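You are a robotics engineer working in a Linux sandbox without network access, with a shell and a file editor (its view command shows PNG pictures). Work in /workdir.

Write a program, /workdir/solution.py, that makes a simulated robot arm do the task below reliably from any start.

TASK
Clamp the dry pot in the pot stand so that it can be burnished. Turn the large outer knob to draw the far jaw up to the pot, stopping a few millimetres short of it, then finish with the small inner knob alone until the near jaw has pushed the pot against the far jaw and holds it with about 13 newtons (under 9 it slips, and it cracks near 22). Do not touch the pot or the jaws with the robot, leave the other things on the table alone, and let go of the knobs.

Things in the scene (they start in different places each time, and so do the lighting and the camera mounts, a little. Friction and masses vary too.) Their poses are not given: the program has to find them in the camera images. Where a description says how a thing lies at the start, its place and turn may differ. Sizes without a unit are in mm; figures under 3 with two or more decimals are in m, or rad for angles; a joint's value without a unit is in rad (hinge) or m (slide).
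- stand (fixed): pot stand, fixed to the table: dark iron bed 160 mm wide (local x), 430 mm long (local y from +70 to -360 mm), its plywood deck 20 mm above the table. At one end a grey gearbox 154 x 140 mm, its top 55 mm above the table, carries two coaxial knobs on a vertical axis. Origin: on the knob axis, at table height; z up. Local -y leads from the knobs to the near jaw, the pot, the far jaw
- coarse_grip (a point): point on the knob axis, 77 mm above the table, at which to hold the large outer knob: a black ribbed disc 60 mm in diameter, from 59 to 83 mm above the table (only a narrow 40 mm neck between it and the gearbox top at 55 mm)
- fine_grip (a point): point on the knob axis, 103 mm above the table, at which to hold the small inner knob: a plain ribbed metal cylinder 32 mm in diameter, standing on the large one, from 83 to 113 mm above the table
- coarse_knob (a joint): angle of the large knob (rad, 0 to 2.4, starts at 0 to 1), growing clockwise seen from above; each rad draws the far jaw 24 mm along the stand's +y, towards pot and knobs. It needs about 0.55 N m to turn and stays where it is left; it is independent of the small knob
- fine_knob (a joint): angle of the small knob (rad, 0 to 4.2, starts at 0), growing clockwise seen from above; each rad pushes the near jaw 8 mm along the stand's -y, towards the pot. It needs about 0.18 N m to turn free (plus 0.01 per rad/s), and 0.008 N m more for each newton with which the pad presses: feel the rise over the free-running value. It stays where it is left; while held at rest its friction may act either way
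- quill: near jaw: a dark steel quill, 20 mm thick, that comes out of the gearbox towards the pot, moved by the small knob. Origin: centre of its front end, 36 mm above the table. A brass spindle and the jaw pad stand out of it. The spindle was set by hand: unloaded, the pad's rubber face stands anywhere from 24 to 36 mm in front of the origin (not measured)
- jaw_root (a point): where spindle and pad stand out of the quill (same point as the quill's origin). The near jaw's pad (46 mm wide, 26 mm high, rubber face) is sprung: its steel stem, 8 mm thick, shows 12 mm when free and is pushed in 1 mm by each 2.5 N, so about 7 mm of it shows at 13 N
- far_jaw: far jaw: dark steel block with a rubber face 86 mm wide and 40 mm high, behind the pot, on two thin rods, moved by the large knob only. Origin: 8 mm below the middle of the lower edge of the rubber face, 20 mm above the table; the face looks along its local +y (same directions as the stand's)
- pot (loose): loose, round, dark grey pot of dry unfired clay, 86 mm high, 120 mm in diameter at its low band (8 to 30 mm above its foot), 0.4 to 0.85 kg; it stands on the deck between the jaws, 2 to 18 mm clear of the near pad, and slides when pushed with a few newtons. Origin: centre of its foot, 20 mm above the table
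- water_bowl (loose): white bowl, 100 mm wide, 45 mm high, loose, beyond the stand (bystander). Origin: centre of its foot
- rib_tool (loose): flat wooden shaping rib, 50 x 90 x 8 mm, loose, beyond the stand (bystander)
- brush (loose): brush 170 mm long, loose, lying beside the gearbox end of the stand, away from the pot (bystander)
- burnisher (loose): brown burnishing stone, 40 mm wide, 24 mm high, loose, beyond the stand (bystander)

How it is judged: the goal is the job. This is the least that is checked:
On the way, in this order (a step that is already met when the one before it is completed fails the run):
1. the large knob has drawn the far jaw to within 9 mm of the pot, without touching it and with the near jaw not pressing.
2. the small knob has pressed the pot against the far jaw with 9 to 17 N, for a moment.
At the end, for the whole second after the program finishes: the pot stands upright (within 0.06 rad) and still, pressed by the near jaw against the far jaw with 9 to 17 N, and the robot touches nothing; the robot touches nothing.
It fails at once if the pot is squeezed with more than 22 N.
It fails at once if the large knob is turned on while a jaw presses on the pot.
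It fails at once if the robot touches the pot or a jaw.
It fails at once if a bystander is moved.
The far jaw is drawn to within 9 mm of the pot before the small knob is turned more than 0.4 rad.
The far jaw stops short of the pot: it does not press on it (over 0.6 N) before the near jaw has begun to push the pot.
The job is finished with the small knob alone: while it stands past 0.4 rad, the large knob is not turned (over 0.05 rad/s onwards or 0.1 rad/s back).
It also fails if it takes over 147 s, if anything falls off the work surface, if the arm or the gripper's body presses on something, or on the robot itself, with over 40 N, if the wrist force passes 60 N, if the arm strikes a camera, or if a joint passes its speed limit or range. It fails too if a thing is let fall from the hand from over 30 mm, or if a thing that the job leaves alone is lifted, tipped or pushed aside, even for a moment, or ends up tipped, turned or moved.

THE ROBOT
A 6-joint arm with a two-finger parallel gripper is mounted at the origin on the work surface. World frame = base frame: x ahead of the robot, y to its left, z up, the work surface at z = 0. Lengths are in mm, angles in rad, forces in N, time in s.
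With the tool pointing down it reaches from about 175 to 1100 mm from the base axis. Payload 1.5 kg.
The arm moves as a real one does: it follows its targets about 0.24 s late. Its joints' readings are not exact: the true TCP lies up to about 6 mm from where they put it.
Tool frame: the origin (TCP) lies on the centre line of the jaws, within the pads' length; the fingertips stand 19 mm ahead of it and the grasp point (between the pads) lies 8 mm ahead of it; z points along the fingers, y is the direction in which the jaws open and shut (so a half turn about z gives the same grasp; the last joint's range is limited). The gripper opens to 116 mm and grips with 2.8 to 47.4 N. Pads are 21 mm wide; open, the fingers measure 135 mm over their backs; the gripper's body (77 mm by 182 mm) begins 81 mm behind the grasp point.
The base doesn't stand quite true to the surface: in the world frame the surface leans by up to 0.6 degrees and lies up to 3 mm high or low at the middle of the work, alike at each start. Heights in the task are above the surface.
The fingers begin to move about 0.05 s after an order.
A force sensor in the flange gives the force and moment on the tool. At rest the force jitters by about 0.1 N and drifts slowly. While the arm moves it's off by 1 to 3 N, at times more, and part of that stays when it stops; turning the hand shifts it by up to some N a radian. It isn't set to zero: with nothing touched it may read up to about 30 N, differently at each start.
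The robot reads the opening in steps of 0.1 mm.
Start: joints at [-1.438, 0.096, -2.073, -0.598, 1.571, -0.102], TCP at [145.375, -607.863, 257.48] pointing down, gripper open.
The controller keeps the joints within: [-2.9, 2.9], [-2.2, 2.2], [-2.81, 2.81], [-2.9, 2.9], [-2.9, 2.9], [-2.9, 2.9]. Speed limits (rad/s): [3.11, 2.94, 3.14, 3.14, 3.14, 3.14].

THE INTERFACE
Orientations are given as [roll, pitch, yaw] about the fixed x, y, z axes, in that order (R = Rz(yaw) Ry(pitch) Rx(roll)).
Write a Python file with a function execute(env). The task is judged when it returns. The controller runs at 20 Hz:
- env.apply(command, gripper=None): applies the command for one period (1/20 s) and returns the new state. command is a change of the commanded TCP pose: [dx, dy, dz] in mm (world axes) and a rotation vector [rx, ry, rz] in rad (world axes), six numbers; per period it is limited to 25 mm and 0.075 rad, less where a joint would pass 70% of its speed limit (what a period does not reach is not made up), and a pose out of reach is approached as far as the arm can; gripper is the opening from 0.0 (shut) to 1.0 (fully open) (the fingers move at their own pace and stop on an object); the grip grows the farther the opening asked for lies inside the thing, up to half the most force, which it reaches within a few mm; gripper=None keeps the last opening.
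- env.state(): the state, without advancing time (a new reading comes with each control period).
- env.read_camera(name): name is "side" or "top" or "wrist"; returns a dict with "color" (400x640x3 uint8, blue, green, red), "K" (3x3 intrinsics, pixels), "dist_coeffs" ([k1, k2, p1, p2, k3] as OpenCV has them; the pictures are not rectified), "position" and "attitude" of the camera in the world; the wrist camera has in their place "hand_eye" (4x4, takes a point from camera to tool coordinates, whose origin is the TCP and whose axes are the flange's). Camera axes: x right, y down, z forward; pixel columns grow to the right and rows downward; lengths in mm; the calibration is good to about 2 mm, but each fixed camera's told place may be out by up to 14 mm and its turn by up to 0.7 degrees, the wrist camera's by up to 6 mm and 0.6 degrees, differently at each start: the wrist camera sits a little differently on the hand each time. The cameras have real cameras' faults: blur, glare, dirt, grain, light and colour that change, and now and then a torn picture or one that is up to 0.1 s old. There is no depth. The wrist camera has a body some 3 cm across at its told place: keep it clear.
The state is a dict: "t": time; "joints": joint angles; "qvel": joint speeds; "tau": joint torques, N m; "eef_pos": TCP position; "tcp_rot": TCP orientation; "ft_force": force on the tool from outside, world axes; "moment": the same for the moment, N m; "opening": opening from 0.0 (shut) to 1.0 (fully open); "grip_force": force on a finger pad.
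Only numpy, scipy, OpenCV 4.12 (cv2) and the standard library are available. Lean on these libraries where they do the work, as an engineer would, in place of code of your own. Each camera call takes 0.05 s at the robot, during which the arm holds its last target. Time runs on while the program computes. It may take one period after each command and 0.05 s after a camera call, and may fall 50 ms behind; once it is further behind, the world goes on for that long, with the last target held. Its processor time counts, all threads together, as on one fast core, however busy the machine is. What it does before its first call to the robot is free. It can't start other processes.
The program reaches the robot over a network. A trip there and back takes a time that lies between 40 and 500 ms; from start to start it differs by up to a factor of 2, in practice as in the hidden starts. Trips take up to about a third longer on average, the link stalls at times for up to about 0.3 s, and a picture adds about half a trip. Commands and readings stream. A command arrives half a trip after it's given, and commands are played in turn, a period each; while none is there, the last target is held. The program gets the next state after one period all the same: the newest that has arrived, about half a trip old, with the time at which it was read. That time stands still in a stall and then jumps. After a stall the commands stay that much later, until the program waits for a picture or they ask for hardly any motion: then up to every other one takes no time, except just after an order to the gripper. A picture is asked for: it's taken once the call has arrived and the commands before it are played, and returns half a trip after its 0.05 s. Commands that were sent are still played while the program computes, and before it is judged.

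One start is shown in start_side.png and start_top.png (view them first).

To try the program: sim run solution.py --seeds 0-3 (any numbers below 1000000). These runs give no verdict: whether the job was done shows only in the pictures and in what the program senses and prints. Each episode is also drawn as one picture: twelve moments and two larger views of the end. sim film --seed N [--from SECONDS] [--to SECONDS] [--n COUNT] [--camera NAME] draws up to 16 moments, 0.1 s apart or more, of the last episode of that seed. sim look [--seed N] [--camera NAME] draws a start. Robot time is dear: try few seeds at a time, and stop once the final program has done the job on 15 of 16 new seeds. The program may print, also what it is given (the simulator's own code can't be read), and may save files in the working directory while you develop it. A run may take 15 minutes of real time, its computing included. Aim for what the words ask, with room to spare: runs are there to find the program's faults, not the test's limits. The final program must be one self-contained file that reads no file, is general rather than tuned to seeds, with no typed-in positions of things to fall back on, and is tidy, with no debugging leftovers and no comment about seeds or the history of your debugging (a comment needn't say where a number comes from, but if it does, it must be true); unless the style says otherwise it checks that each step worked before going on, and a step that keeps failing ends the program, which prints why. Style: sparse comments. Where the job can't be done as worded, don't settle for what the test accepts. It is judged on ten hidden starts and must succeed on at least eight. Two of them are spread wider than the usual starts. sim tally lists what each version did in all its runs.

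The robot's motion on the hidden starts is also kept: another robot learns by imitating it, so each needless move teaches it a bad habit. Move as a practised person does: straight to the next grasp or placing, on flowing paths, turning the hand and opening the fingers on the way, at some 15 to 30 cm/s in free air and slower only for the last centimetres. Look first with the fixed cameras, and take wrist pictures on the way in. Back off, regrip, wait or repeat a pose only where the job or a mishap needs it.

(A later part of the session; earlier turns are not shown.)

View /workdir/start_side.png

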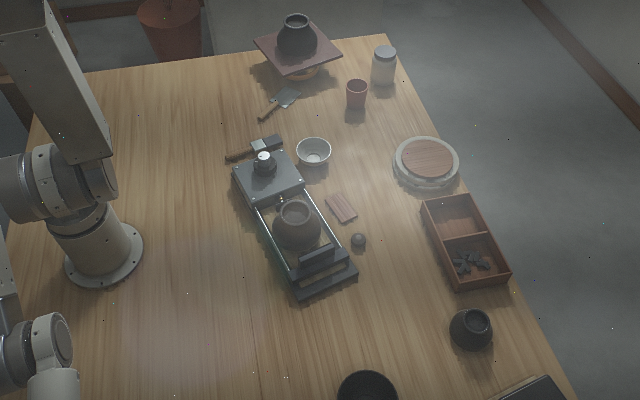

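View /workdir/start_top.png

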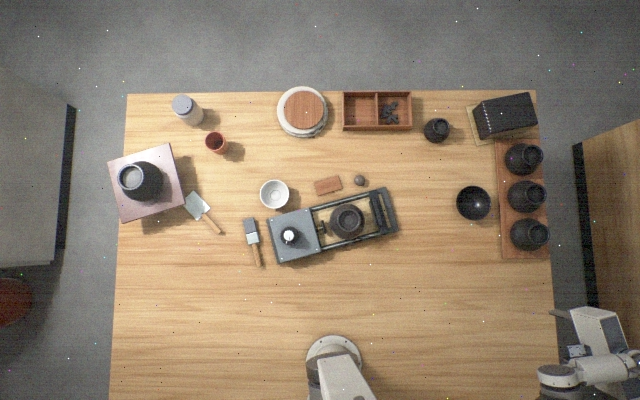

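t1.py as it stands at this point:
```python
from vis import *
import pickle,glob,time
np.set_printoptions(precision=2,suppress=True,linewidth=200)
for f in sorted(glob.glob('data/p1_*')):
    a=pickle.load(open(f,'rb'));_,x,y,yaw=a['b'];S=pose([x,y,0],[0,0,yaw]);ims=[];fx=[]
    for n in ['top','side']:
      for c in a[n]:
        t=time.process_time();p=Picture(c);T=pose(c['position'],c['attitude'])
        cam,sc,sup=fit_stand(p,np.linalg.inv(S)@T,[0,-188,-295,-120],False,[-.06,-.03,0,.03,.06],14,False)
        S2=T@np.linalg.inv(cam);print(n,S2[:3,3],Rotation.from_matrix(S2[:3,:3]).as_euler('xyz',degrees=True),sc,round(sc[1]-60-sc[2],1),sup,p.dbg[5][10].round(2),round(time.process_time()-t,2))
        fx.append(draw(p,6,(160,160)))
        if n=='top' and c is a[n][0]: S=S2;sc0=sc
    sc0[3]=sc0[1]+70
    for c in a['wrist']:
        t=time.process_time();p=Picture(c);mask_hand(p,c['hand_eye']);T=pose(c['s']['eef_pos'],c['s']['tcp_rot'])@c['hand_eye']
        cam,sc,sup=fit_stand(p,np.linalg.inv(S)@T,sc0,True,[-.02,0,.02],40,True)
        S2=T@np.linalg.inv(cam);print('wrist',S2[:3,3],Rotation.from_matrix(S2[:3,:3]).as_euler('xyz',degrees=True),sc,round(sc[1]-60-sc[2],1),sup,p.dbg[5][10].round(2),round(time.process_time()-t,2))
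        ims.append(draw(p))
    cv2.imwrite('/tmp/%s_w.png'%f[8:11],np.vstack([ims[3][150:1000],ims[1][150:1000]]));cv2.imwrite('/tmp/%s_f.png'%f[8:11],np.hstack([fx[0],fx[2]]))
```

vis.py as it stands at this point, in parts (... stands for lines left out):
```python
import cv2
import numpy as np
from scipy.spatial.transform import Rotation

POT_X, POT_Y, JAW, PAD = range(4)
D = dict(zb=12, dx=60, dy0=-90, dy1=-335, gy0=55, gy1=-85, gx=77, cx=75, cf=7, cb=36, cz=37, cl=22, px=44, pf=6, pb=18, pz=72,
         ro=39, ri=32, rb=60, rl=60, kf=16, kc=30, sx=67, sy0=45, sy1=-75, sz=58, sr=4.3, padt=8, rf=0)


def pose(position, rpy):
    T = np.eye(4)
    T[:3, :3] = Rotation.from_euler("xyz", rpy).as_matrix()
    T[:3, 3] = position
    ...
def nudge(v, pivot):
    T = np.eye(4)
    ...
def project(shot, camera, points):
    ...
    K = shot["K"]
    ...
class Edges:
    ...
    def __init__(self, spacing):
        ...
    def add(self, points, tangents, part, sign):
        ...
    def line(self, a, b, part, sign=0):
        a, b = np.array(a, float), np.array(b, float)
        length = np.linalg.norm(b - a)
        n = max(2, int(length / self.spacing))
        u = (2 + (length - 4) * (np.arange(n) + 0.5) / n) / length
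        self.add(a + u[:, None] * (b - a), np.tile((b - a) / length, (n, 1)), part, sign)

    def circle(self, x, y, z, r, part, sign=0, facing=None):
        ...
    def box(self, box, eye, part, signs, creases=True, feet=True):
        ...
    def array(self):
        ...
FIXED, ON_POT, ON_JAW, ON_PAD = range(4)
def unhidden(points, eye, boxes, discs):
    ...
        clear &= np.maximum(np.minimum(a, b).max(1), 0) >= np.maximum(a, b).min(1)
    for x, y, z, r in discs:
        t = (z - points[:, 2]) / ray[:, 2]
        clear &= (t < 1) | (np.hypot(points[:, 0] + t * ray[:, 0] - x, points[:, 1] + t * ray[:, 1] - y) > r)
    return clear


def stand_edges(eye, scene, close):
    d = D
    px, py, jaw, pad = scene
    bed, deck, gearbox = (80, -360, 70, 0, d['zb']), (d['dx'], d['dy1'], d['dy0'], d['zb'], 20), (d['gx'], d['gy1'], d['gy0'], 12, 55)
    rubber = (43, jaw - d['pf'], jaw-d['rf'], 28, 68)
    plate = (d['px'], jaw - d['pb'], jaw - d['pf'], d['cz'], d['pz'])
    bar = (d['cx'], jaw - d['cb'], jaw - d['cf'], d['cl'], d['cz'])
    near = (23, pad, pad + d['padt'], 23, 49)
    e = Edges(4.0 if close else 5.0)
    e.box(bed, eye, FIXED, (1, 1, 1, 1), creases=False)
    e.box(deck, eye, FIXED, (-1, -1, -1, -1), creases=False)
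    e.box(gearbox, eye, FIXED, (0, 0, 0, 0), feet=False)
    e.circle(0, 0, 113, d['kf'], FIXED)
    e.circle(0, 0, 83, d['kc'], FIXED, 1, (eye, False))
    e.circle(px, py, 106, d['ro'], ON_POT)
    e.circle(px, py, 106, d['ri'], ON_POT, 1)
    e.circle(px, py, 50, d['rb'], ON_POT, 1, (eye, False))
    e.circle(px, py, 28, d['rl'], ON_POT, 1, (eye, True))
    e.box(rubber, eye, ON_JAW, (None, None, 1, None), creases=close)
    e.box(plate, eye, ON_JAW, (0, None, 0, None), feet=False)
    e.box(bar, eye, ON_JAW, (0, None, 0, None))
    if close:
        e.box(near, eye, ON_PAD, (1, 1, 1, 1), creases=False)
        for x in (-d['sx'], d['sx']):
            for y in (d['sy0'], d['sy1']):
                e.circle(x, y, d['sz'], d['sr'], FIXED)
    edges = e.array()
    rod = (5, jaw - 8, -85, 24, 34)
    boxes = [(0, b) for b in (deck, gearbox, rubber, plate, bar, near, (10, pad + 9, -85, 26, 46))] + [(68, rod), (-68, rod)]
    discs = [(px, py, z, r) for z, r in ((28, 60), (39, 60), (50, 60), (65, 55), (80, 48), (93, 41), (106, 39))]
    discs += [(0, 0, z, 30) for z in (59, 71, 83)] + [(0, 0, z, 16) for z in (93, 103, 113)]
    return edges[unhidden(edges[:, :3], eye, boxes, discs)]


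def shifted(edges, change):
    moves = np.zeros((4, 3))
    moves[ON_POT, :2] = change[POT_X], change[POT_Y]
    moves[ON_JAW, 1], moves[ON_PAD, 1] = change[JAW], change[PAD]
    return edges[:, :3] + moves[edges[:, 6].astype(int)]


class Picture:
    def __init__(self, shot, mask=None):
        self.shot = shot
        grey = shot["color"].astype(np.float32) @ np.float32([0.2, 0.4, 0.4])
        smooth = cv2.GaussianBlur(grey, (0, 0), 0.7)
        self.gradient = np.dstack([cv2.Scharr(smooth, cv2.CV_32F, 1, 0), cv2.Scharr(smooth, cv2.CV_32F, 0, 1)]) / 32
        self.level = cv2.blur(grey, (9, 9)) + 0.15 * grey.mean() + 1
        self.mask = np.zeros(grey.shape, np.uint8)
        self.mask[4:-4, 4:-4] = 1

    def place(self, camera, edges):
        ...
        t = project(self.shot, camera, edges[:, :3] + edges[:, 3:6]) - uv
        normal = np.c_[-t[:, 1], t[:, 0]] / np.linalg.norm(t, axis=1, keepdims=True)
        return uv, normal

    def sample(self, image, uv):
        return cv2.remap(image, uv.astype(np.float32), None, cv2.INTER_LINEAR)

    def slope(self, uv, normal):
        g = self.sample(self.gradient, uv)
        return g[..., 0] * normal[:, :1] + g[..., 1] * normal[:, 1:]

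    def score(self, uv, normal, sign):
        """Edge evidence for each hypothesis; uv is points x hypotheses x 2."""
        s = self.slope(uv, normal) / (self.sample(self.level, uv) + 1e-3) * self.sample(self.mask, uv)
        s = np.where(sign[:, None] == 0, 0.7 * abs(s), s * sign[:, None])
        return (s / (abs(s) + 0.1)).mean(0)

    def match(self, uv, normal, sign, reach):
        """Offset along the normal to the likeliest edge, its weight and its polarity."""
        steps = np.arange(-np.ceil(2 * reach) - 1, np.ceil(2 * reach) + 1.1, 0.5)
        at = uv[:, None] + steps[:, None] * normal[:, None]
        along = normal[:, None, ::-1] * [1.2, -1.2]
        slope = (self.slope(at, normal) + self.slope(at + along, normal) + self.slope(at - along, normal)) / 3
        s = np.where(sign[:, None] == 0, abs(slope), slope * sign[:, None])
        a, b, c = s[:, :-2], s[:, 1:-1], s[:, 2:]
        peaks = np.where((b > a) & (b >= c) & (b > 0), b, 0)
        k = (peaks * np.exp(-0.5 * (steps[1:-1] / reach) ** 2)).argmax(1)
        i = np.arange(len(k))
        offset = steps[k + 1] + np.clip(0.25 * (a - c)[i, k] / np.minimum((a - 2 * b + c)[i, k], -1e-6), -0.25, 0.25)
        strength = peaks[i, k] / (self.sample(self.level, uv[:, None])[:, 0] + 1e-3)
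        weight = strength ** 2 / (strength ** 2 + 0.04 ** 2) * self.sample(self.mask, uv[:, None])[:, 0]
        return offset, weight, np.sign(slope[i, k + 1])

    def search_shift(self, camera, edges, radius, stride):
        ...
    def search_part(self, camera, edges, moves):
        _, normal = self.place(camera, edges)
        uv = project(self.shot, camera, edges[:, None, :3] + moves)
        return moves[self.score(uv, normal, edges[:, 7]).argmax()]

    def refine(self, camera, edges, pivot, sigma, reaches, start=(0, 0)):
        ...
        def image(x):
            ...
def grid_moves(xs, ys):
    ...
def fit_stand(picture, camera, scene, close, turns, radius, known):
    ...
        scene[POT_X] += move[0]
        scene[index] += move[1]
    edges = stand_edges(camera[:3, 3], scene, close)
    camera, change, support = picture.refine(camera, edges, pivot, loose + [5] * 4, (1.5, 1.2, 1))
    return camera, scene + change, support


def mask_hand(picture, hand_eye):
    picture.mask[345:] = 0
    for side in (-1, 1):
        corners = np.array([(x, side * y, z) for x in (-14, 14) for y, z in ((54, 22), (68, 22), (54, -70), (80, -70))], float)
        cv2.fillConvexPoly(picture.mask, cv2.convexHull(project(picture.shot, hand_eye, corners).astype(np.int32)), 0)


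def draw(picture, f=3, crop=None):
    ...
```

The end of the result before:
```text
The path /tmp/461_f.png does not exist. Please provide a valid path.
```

```bash
cd /workdir; python3 - <<'E'
s=open('vis.py').read()
s=s.replace("""        _, normal = self.place(camera, edges)
        uv = project(self.shot, camera, edges[:, None""","""        if not len(edges):
            return np.zeros(3)
        _, normal = self.place(camera, edges)
        uv = project(self.shot, camera, edges[:, None""")
open('vis.py','w').write(s)
E
OMP_NUM_THREADS=1 python3 t1.py
```

View /tmp/461_w.png

View /tmp/461_f.png

```text
top [397.89 296.31   0.24] [ 0.69  1.1  27.02] [   4.08 -193.87 -288.2  -120.  ] 34.3 [0.6  0.52 0.66 0.  ] -0.07 0.07
top [390.8  292.22   1.36] [ 0.99  0.81 28.89] [   6.62 -193.32 -287.82 -120.  ] 34.5 [0.53 0.53 0.68 0.  ] -0.11 0.07
side [412.95 279.97 -16.35] [-0.19  1.17 28.44] [   0.45 -194.18 -290.86 -120.  ] 36.7 [0.8  0.65 0.74 0.  ] -0.04 0.05
side [412.92 279.66 -16.25] [-0.25  1.11 28.43] [   0.78 -194.28 -290.85 -120.  ] 36.6 [0.75 0.64 0.74 0.  ] -0.03 0.05
wrist [408.91 281.9  -15.71] [ 0.37  1.16 28.88] [   2.01 -186.18 -288.11 -123.87] 41.9 [0.55 0.45 0.51 0.  ] -0.71 0.12
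wrist [399.29 278.32  -0.1 ] [-0.74  0.38 28.86] [   6.38 -195.31 -290.75 -129.99] 35.4 [0.53 0.37 0.53 0.8 ] -0.39 0.12
wrist [409.25 285.04   1.61] [-0.66 -0.24 28.78] [   0.47 -196.13 -290.47 -130.53] 34.3 [0.72 0.46 0.44 0.42] -0.13 0.11
wrist [408.06 283.58   1.21] [ 0.53 -0.02 28.81] [  -1.26 -195.25 -280.24 -119.61] 25.0 [0.73 0.47 0.18 0.46] 0.18 0.11
wrist [408.39 286.12   1.14] [ 1.39 -0.15 28.78] [  -2.22 -198.84 -296.2  -124.78] 37.4 [0.64 0.53 0.   0.38] 0.0 0.1
wrist [411.07 276.54  -2.4 ] [ 0.64  0.34 29.24] [  -1.92 -201.87 -296.2  -133.87] 34.3 [0.77 0.   0.   0.  ] -0.36 0.1
wrist [409.43 276.38  -4.12] [ 0.38  1.43 28.85] [  -0.42 -198.1  -287.97 -130.51] 29.9 [0.8  0.5  0.24 0.33] -0.24 0.12
top [463.23  69.9    2.86] [-0.79  0.16  1.11] [   3.87 -190.99 -284.16 -120.  ] 33.2 [0.85 0.62 0.76 0.  ] -0.18 0.07
top [463.24  69.96   1.09] [-1.36  0.22  1.1 ] [   4.79 -192.79 -284.42 -120.  ] 31.6 [0.73 0.43 0.71 0.  ] -0.17 0.07
side [446.48  71.15  -3.12] [-0.68  0.91  1.65] [   2.95 -192.22 -287.09 -120.  ] 34.9 [0.9  0.75 0.8  0.  ] -0.17 0.06
side [446.43  71.62  -3.7 ] [-0.66  0.9   1.68] [   3.   -192.14 -287.4  -120.  ] 35.3 [0.91 0.67 0.77 0.  ] -0.18 0.06
wrist [455.02  71.57   6.16] [-0.17  0.11  1.92] [   0.59 -191.57 -285.26 -120.99] 33.7 [0.89 0.58 0.76 0.  ] -0.08 0.11
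wrist [452.59  68.59   4.78] [-0.86  0.29  2.01] [   0.87 -191.64 -286.45 -129.63] 34.8 [0.65 0.23 0.8  0.97] -0.3 0.11
wrist [454.7   70.3    2.57] [-1.11 -0.11  1.91] [   3.35 -196.91 -286.27 -117.19] 29.4 [0.7  0.41 0.84 0.55] -0.25 0.11
wrist [452.81  69.65   1.1 ] [-0.89  0.89  1.78] [   3.01 -196.87 -285.86 -130.03] 29.0 [0.6  0.38 0.67 0.55] -0.11 0.11
wrist [454.66  68.93   2.6 ] [-0.07  0.28  1.75] [   2.87 -194.88 -292.16 -118.33] 37.3 [0.61 0.42 0.   0.82] 0.1 0.1
wrist [460.06  63.51  -2.86] [-0.07  0.01  1.97] [  -2.13 -198.99 -292.16 -110.99] 33.2 [0.51 0.   0.   0.06] -0.14 0.1
wrist [458.53  66.43   2.49] [-1.25  0.21  1.79] [   3.93 -196.49 -285.84 -129.66] 29.4 [0.82 0.31 0.74 0.55] -0.02 0.12
```

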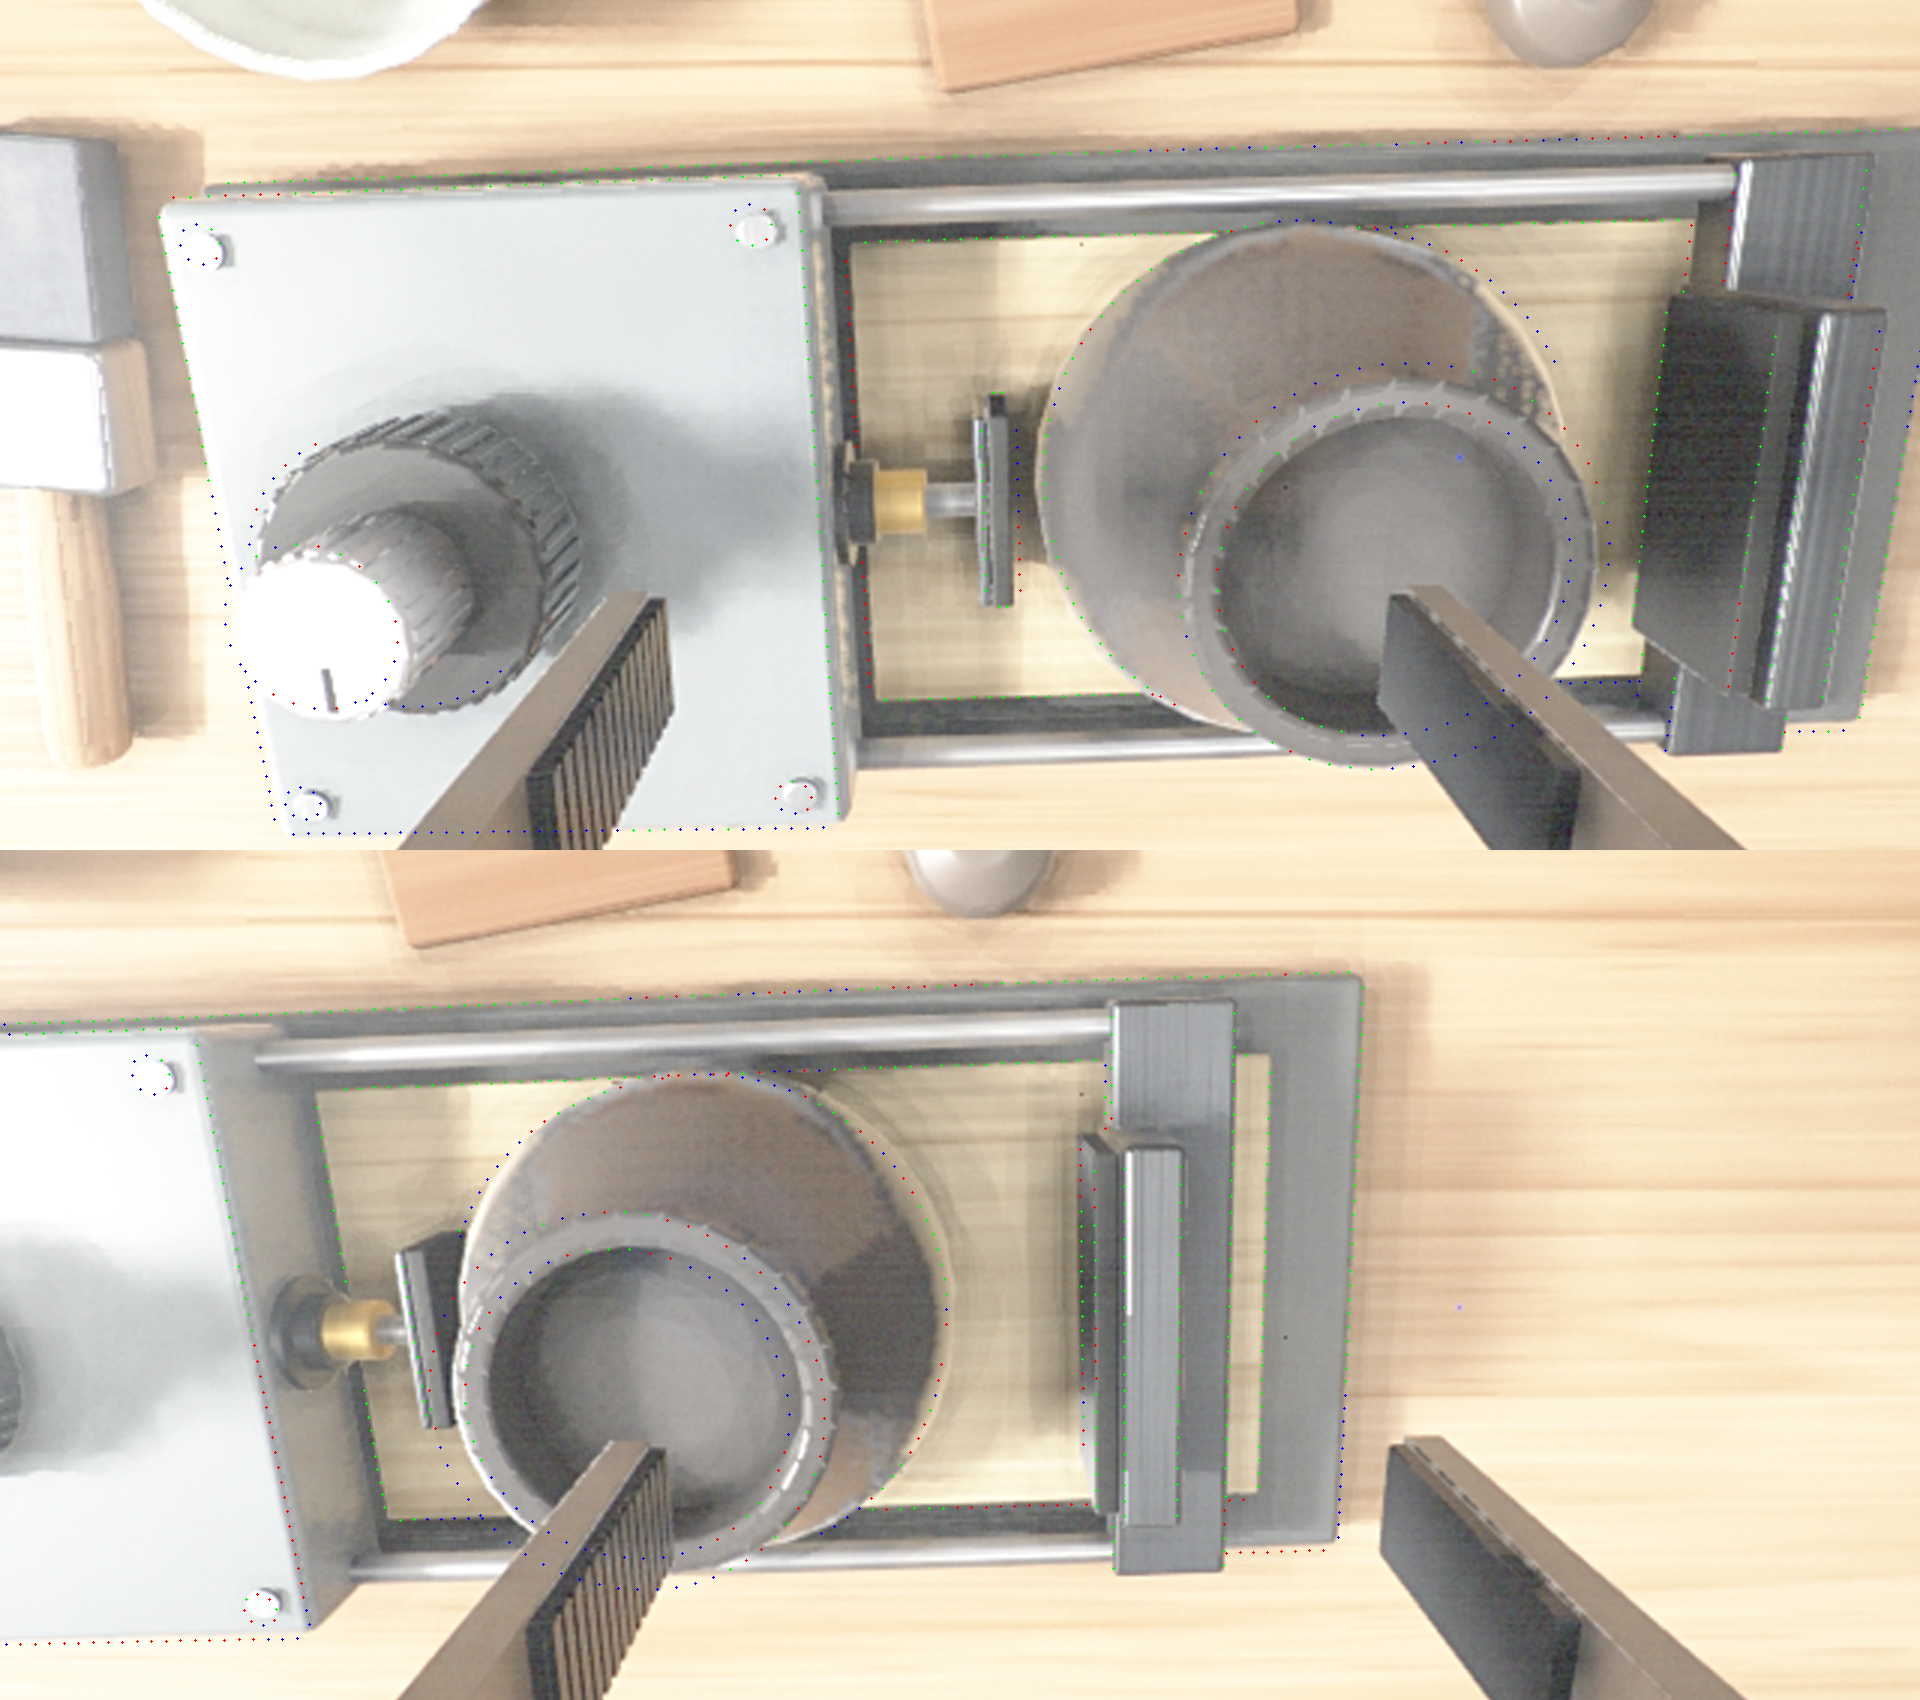

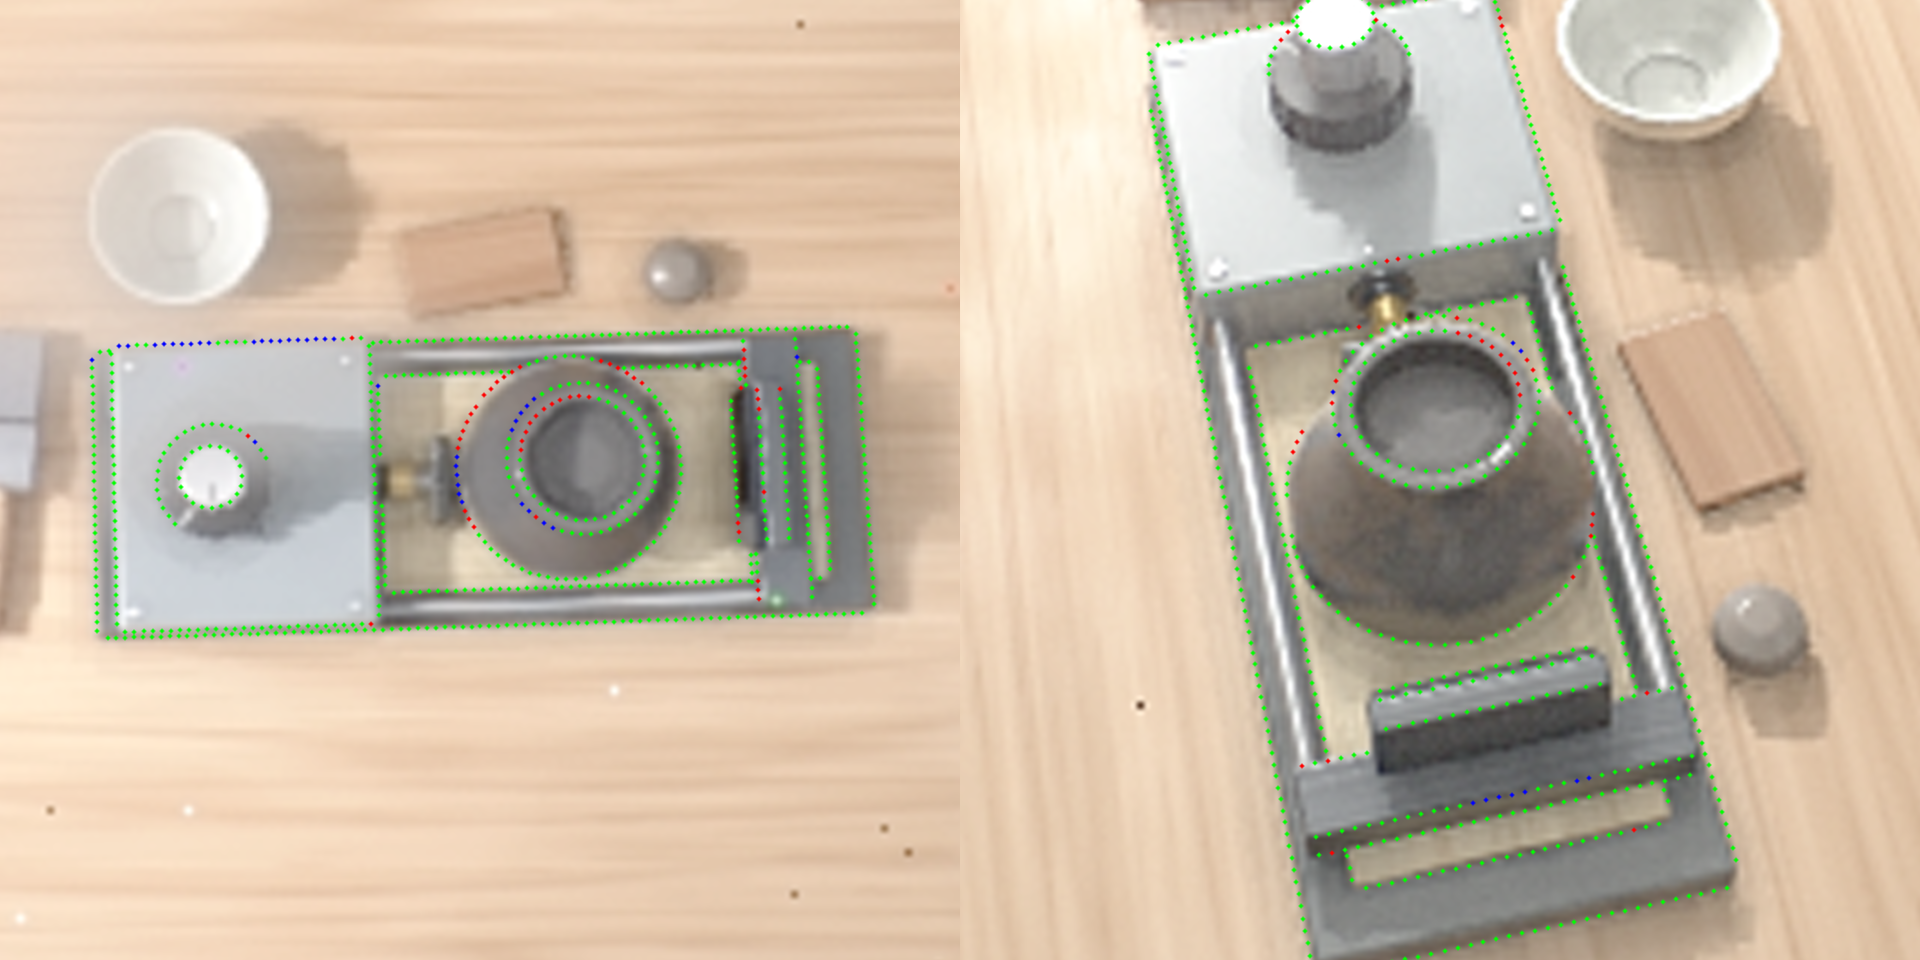

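```bash
cd /workdir; python3 -c "
from vis import *
import pickle
ims=[]
for f in ['p0_95226770','p0_110204660']:
  c=pickle.load(open(f'data/{f}.pkl','rb'))['wrist'][0];im=c['color'].astype(float);im=(np.clip(im/np.percentile(im,98),0,1)**.6*255).astype('u1')
  im=cv2.resize(im,None,fx=5,fy=5,interpolation=cv2.INTER_CUBIC)
  for s in (-1,1):
    for P in [(10.5,58,19),(-10.5,58,19),(10.5,58,-20),(-10.5,58,-20),(10.5,64,19)]:
      p=project(c,c['hand_eye'],np.array(P)*[1,s,1]);print(P,p);cv2.circle(im,tuple(((p+.5)*5).astype(int)),3,(0,0,255),-1)
  ims.append(np.hstack([im[1150:2000,400:1250],im[1150:2000,2150:3100]]))
cv2.imwrite('/tmp/a.png',np.vstack(ims))"
```

View /tmp/a.png

```text
(10.5, 58, 19) [217.72943032 239.19147793]
(-10.5, 58, 19) [220.73122656 278.84264617]
(10.5, 58, -20) [191.94660429 273.94604887]
(-10.5, 58, -20) [196.65410043 321.65605293]
(10.5, 64, 19) [205.43711311 239.14724124]
(10.5, 58, 19) [457.59860223 239.32959106]
(-10.5, 58, 19) [453.76155204 278.98465381]
(10.5, 58, -20) [490.52038264 274.10828759]
(-10.5, 58, -20) [484.56952758 321.85337064]
(10.5, 64, 19) [469.89673538 239.30374828]
(10.5, 58, 19) [217.73624365 239.19452206]
(-10.5, 58, 19) [220.7379027  278.84620484]
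(10.5, 58, -20) [191.95457997 273.95052129]
(-10.5, 58, -20) [196.66190087 321.66125031]
(10.5, 64, 19) [205.44372143 239.15028332]
(10.5, 58, 19) [457.60907142 239.33258976]
(-10.5, 58, 19) [453.77166966 278.98813315]
(10.5, 58, -20) [490.5340175  274.11265403]
(-10.5, 58, -20) [484.58258984 321.85843471]
(10.5, 64, 19) [469.90737481 239.30674326]
```

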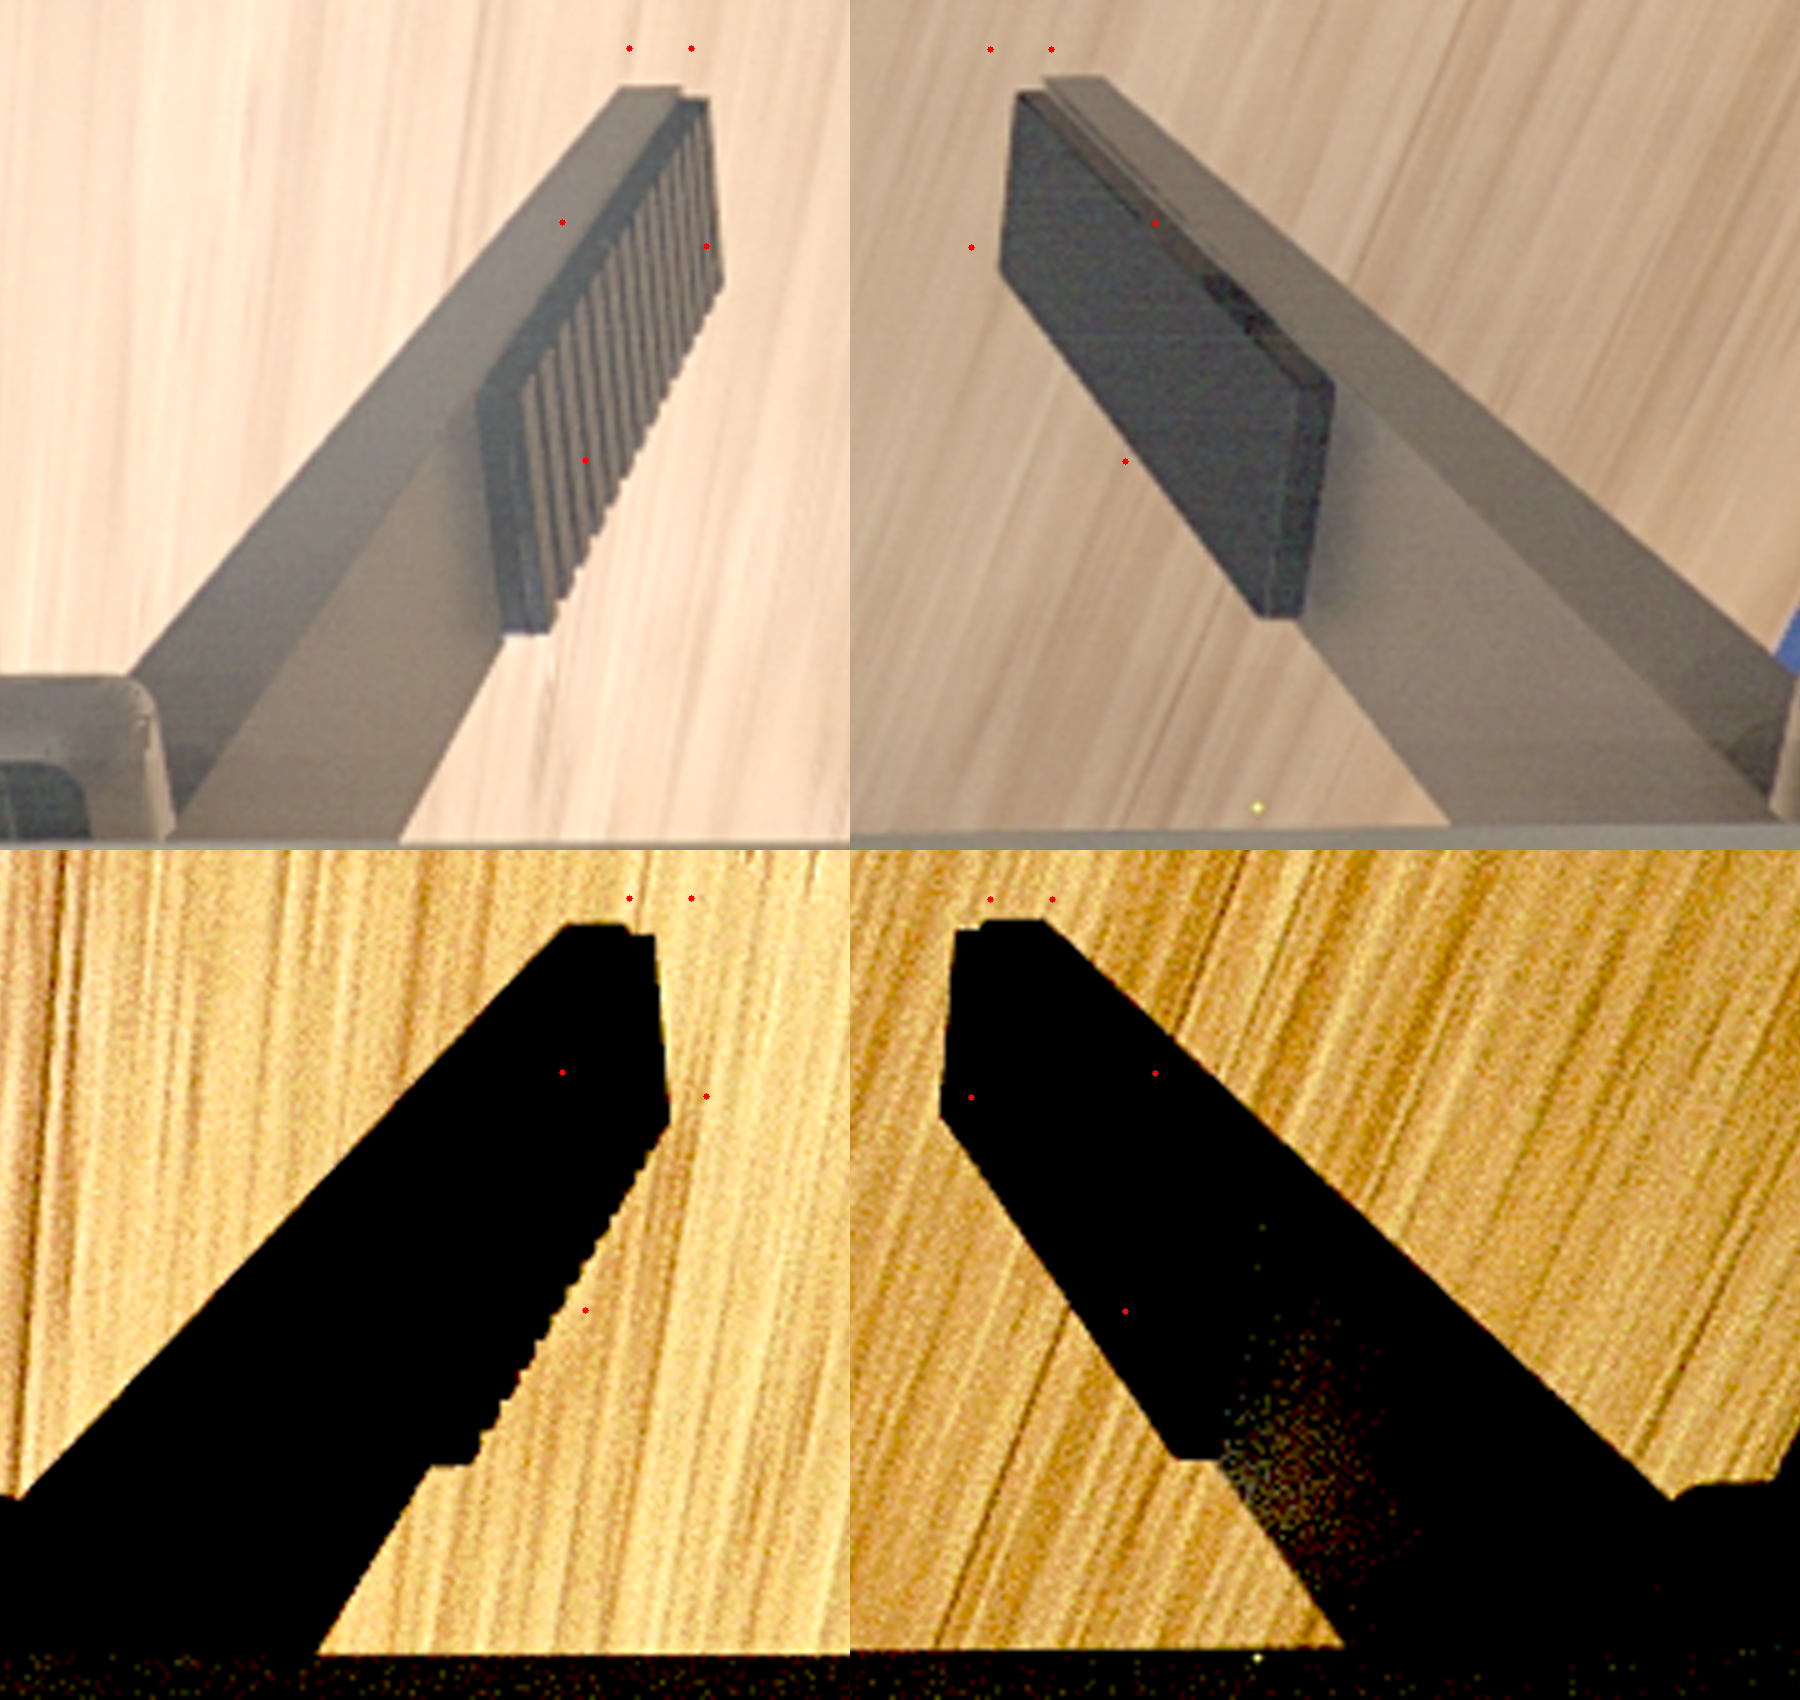

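```bash
cd /workdir; python3 - <<'E'
s=open('vis.py').read()
s=s.replace("ro=39, ri=32","ro=36, ri=29").replace("rf=0)","rf=0, gz=55, rz=106,\n  fx=10.5, fx2=10.5, fy=60.5, fb=66.5, fb2=68, ft=18, pw=10, pt=17, pe=-40, py=58, fy2=60.5)")
s=s.replace("12, 55)","12, d['gz'])").replace("106, d[","d['rz'], d[")
s=s.replace("def stand_edges(eye, scene, close):","def stand_edges(eye, scene, close, raw=False):")
s=s.replace("    return edges[unhidden","    if raw: return edges, unhidden(edges[:, :3], eye, boxes, discs)\n    return edges[unhidden")
s=s.replace("n = max(2, int(length / self.spacing))","n = max(2, int(length / self.spacing + .4321))")
s=s.replace("""        grey = shot["color"].astype(np.float32) @ np.float32([0.2, 0.4, 0.4])
        smooth = cv2.GaussianBlur(grey, (0, 0), 0.7)
""","""        warm_cool = cv2.transform(shot["color"].astype(np.float32), np.float32([[0, 0.35, 0.65], [0.8, 0.2, 0]]))
        smooth = cv2.GaussianBlur(warm_cool, (0, 0), 0.7)
        grey = warm_cool[..., 0]
""")
s=s.replace("""    def slope(self, uv, normal):
        g = self.sample(self.gradient, uv)
        return g[..., 0] * normal[:, :1] + g[..., 1] * normal[:, 1:]
""","""    def slope(self, uv, normal):
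        g = self.sample(self.gradient, uv)
        return np.stack([g[..., i] * normal[:, :1] + g[..., i + 2] * normal[:, 1:] for i in (0, 1)])

    @staticmethod
    def contrast(slope, sign):
        return np.where(sign[:, None] == 0, np.sqrt((slope[0] ** 2 + slope[1] ** 2) / 2), slope[0] * sign[:, None])
""")
s=s.replace("""        s = self.slope(uv, normal) / (self.sample(self.level, uv) + 1e-3) * self.sample(self.mask, uv)
        s = np.where(sign[:, None] == 0, 0.7 * abs(s), s * sign[:, None])
""","""        s = self.contrast(self.slope(uv, normal), sign) / (self.sample(self.level, uv) + 1e-3) * self.sample(self.mask, uv)
""")
s=s.replace("s = np.where(sign[:, None] == 0, abs(slope), slope * sign[:, None])","s = self.contrast(slope, sign)")
s=s.replace("np.sign(slope[i, k + 1])","np.sign(slope.sum(0)[i, k + 1])")
s=s.replace("def shifted(","""def finger_edges():
    d = D
    e = Edges(1.5)
    for s in (-1, 1):
        for a, b in (((d['fx2'], d['fb2'], -50), (d['fx'], d['fb'], d['ft'])), ((d['fx'], d['fb'] + 1, d['ft']), (d['fx'], d['fy'] - 1, d['ft'])),
                     ((d['pw'], d['py'], d['pt']), (-d['pw'], d['py'], d['pt'])), ((-d['pw'], d['py'], d['pt']), (-d['pw'], d['py'], d['pe'])),
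                     ((-d['pw'], d['py'] - 1, d['pe']), (-d['pw'], d['py'] + 4.5, d['pe'])), ((-d['fx'], d['fy2'], d['pe']), (-d['fx'], d['fy2'], -55))):
            e.line(np.array(a) * [1, s, 1], np.array(b) * [1, s, 1], FIXED, s)
    return e.array()


def shifted(""")
s=s.replace("def mask_hand","""def fit_fingers(picture, hand_eye):
    edges = finger_edges()
    _, shift = picture.search_shift(hand_eye, edges, 24, 1.5)
    camera, _, support = picture.refine(hand_eye, edges, hand_eye[:3, 3], [4, 4, 4, 0.007, 0.007, 0.007, 1, 1, 1, 1], (4, 3, 2, 1.5, 1), shift)
    return camera, support[FIXED]


def mask_hand""")
open('vis.py','w').write(s)
E
cat > t2.py <<'E'
from vis import *
import pickle
np.set_printoptions(precision=2,suppress=True,linewidth=200)
c=pickle.load(open('data/p0_95226770.pkl','rb'))['wrist'][0];ims=[]
for s in range(24):
    c['color']=cv2.imread(f'looks/wrist_{s}.png');p=Picture(c);H,sup=fit_fingers(p,c['hand_eye'])
    print(s,(H-c['hand_eye'])[:3,3],Rotation.from_matrix(H[:3,:3]@c['hand_eye'][:3,:3].T).as_rotvec(degrees=True),sup)
    ims.append(draw(p,4)[900:1600,300:2300])
cv2.imwrite('/tmp/a.png',np.vstack(ims[:2]))
E
python3 t2.py
```

View /tmp/a.png

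```text
0 [ 1.99 -3.02 -0.17] [-0.39  0.25  0.3 ] 0.9433932368624157
1 [ 1.14  3.07 -1.39] [-0.16  0.27  0.13] 0.9174733014486945
2 [ 3.42 -1.07 -2.68] [ 0.28  0.16 -0.18] 0.8968325290472916
3 [-1.46 -1.24  0.77] [-0.24  0.23  0.14] 0.9543023704049589
4 [-2.22 -0.94 -6.19] [-0.2   0.16  0.33] 0.904082226196672
5 [-5.04 -1.98 -4.53] [ 0.08  0.09 -0.1 ] 0.9437740454379558
6 [-0.92 -2.58  2.28] [-0.13  0.26  0.18] 0.9051305963914457
7 [-1.18  0.99 -0.35] [-0.05  0.33  0.28] 0.9146987676506374
8 [ 0.47  1.68 -0.51] [ 0.21  0.2  -0.18] 0.8528054510787019
9 [-0.47 -2.73 -0.14] [ 0.14 -0.08  0.04] 0.9151200523503141
10 [ 2.49  2.55 -4.68] [-0.31  0.13  0.18] 0.9014868560755315
11 [ 3.56 -1.65 -3.64] [ 0.35  0.2  -0.02] 0.9415520394194958
12 [-3.03 -0.45  1.55] [-0.14  0.27 -0.01] 0.9174334436535686
13 [-0.4  -3.12  0.98] [ 0.26 -0.04 -0.03] 0.9511336235262406
14 [ 1.76 -2.19 -0.87] [-0.14  0.09  0.08] 0.9076824959394577
15 [-2.41  4.22  1.62] [-0.24  0.48  0.01] 0.8872688084141376
16 [1.98 0.47 1.1 ] [ 0.14  0.27 -0.11] 0.9047220102751055
17 [-4.19  0.61  1.89] [ 0.25  0.09 -0.25] 0.9160633174995301
18 [ 2.5  -1.34  2.03] [ 0.13  0.18 -0.15] 0.9101463010057713
19 [ 0.92  2.3  -1.85] [-0.   -0.05 -0.18] 0.9636884358030415
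20 [-1.64 -1.13  0.04] [-0.17  0.39  0.15] 0.9164684176041172
21 [-2.65 -0.53 -0.44] [0.19 0.07 0.02] 0.9075664341172195
22 [ 1.31 -1.32 -4.16] [0.04 0.04 0.14] 0.9516562871316812
23 [ 0.14 -0.94  2.88] [ 0.19  0.34 -0.11] 0.9072212703907464
```

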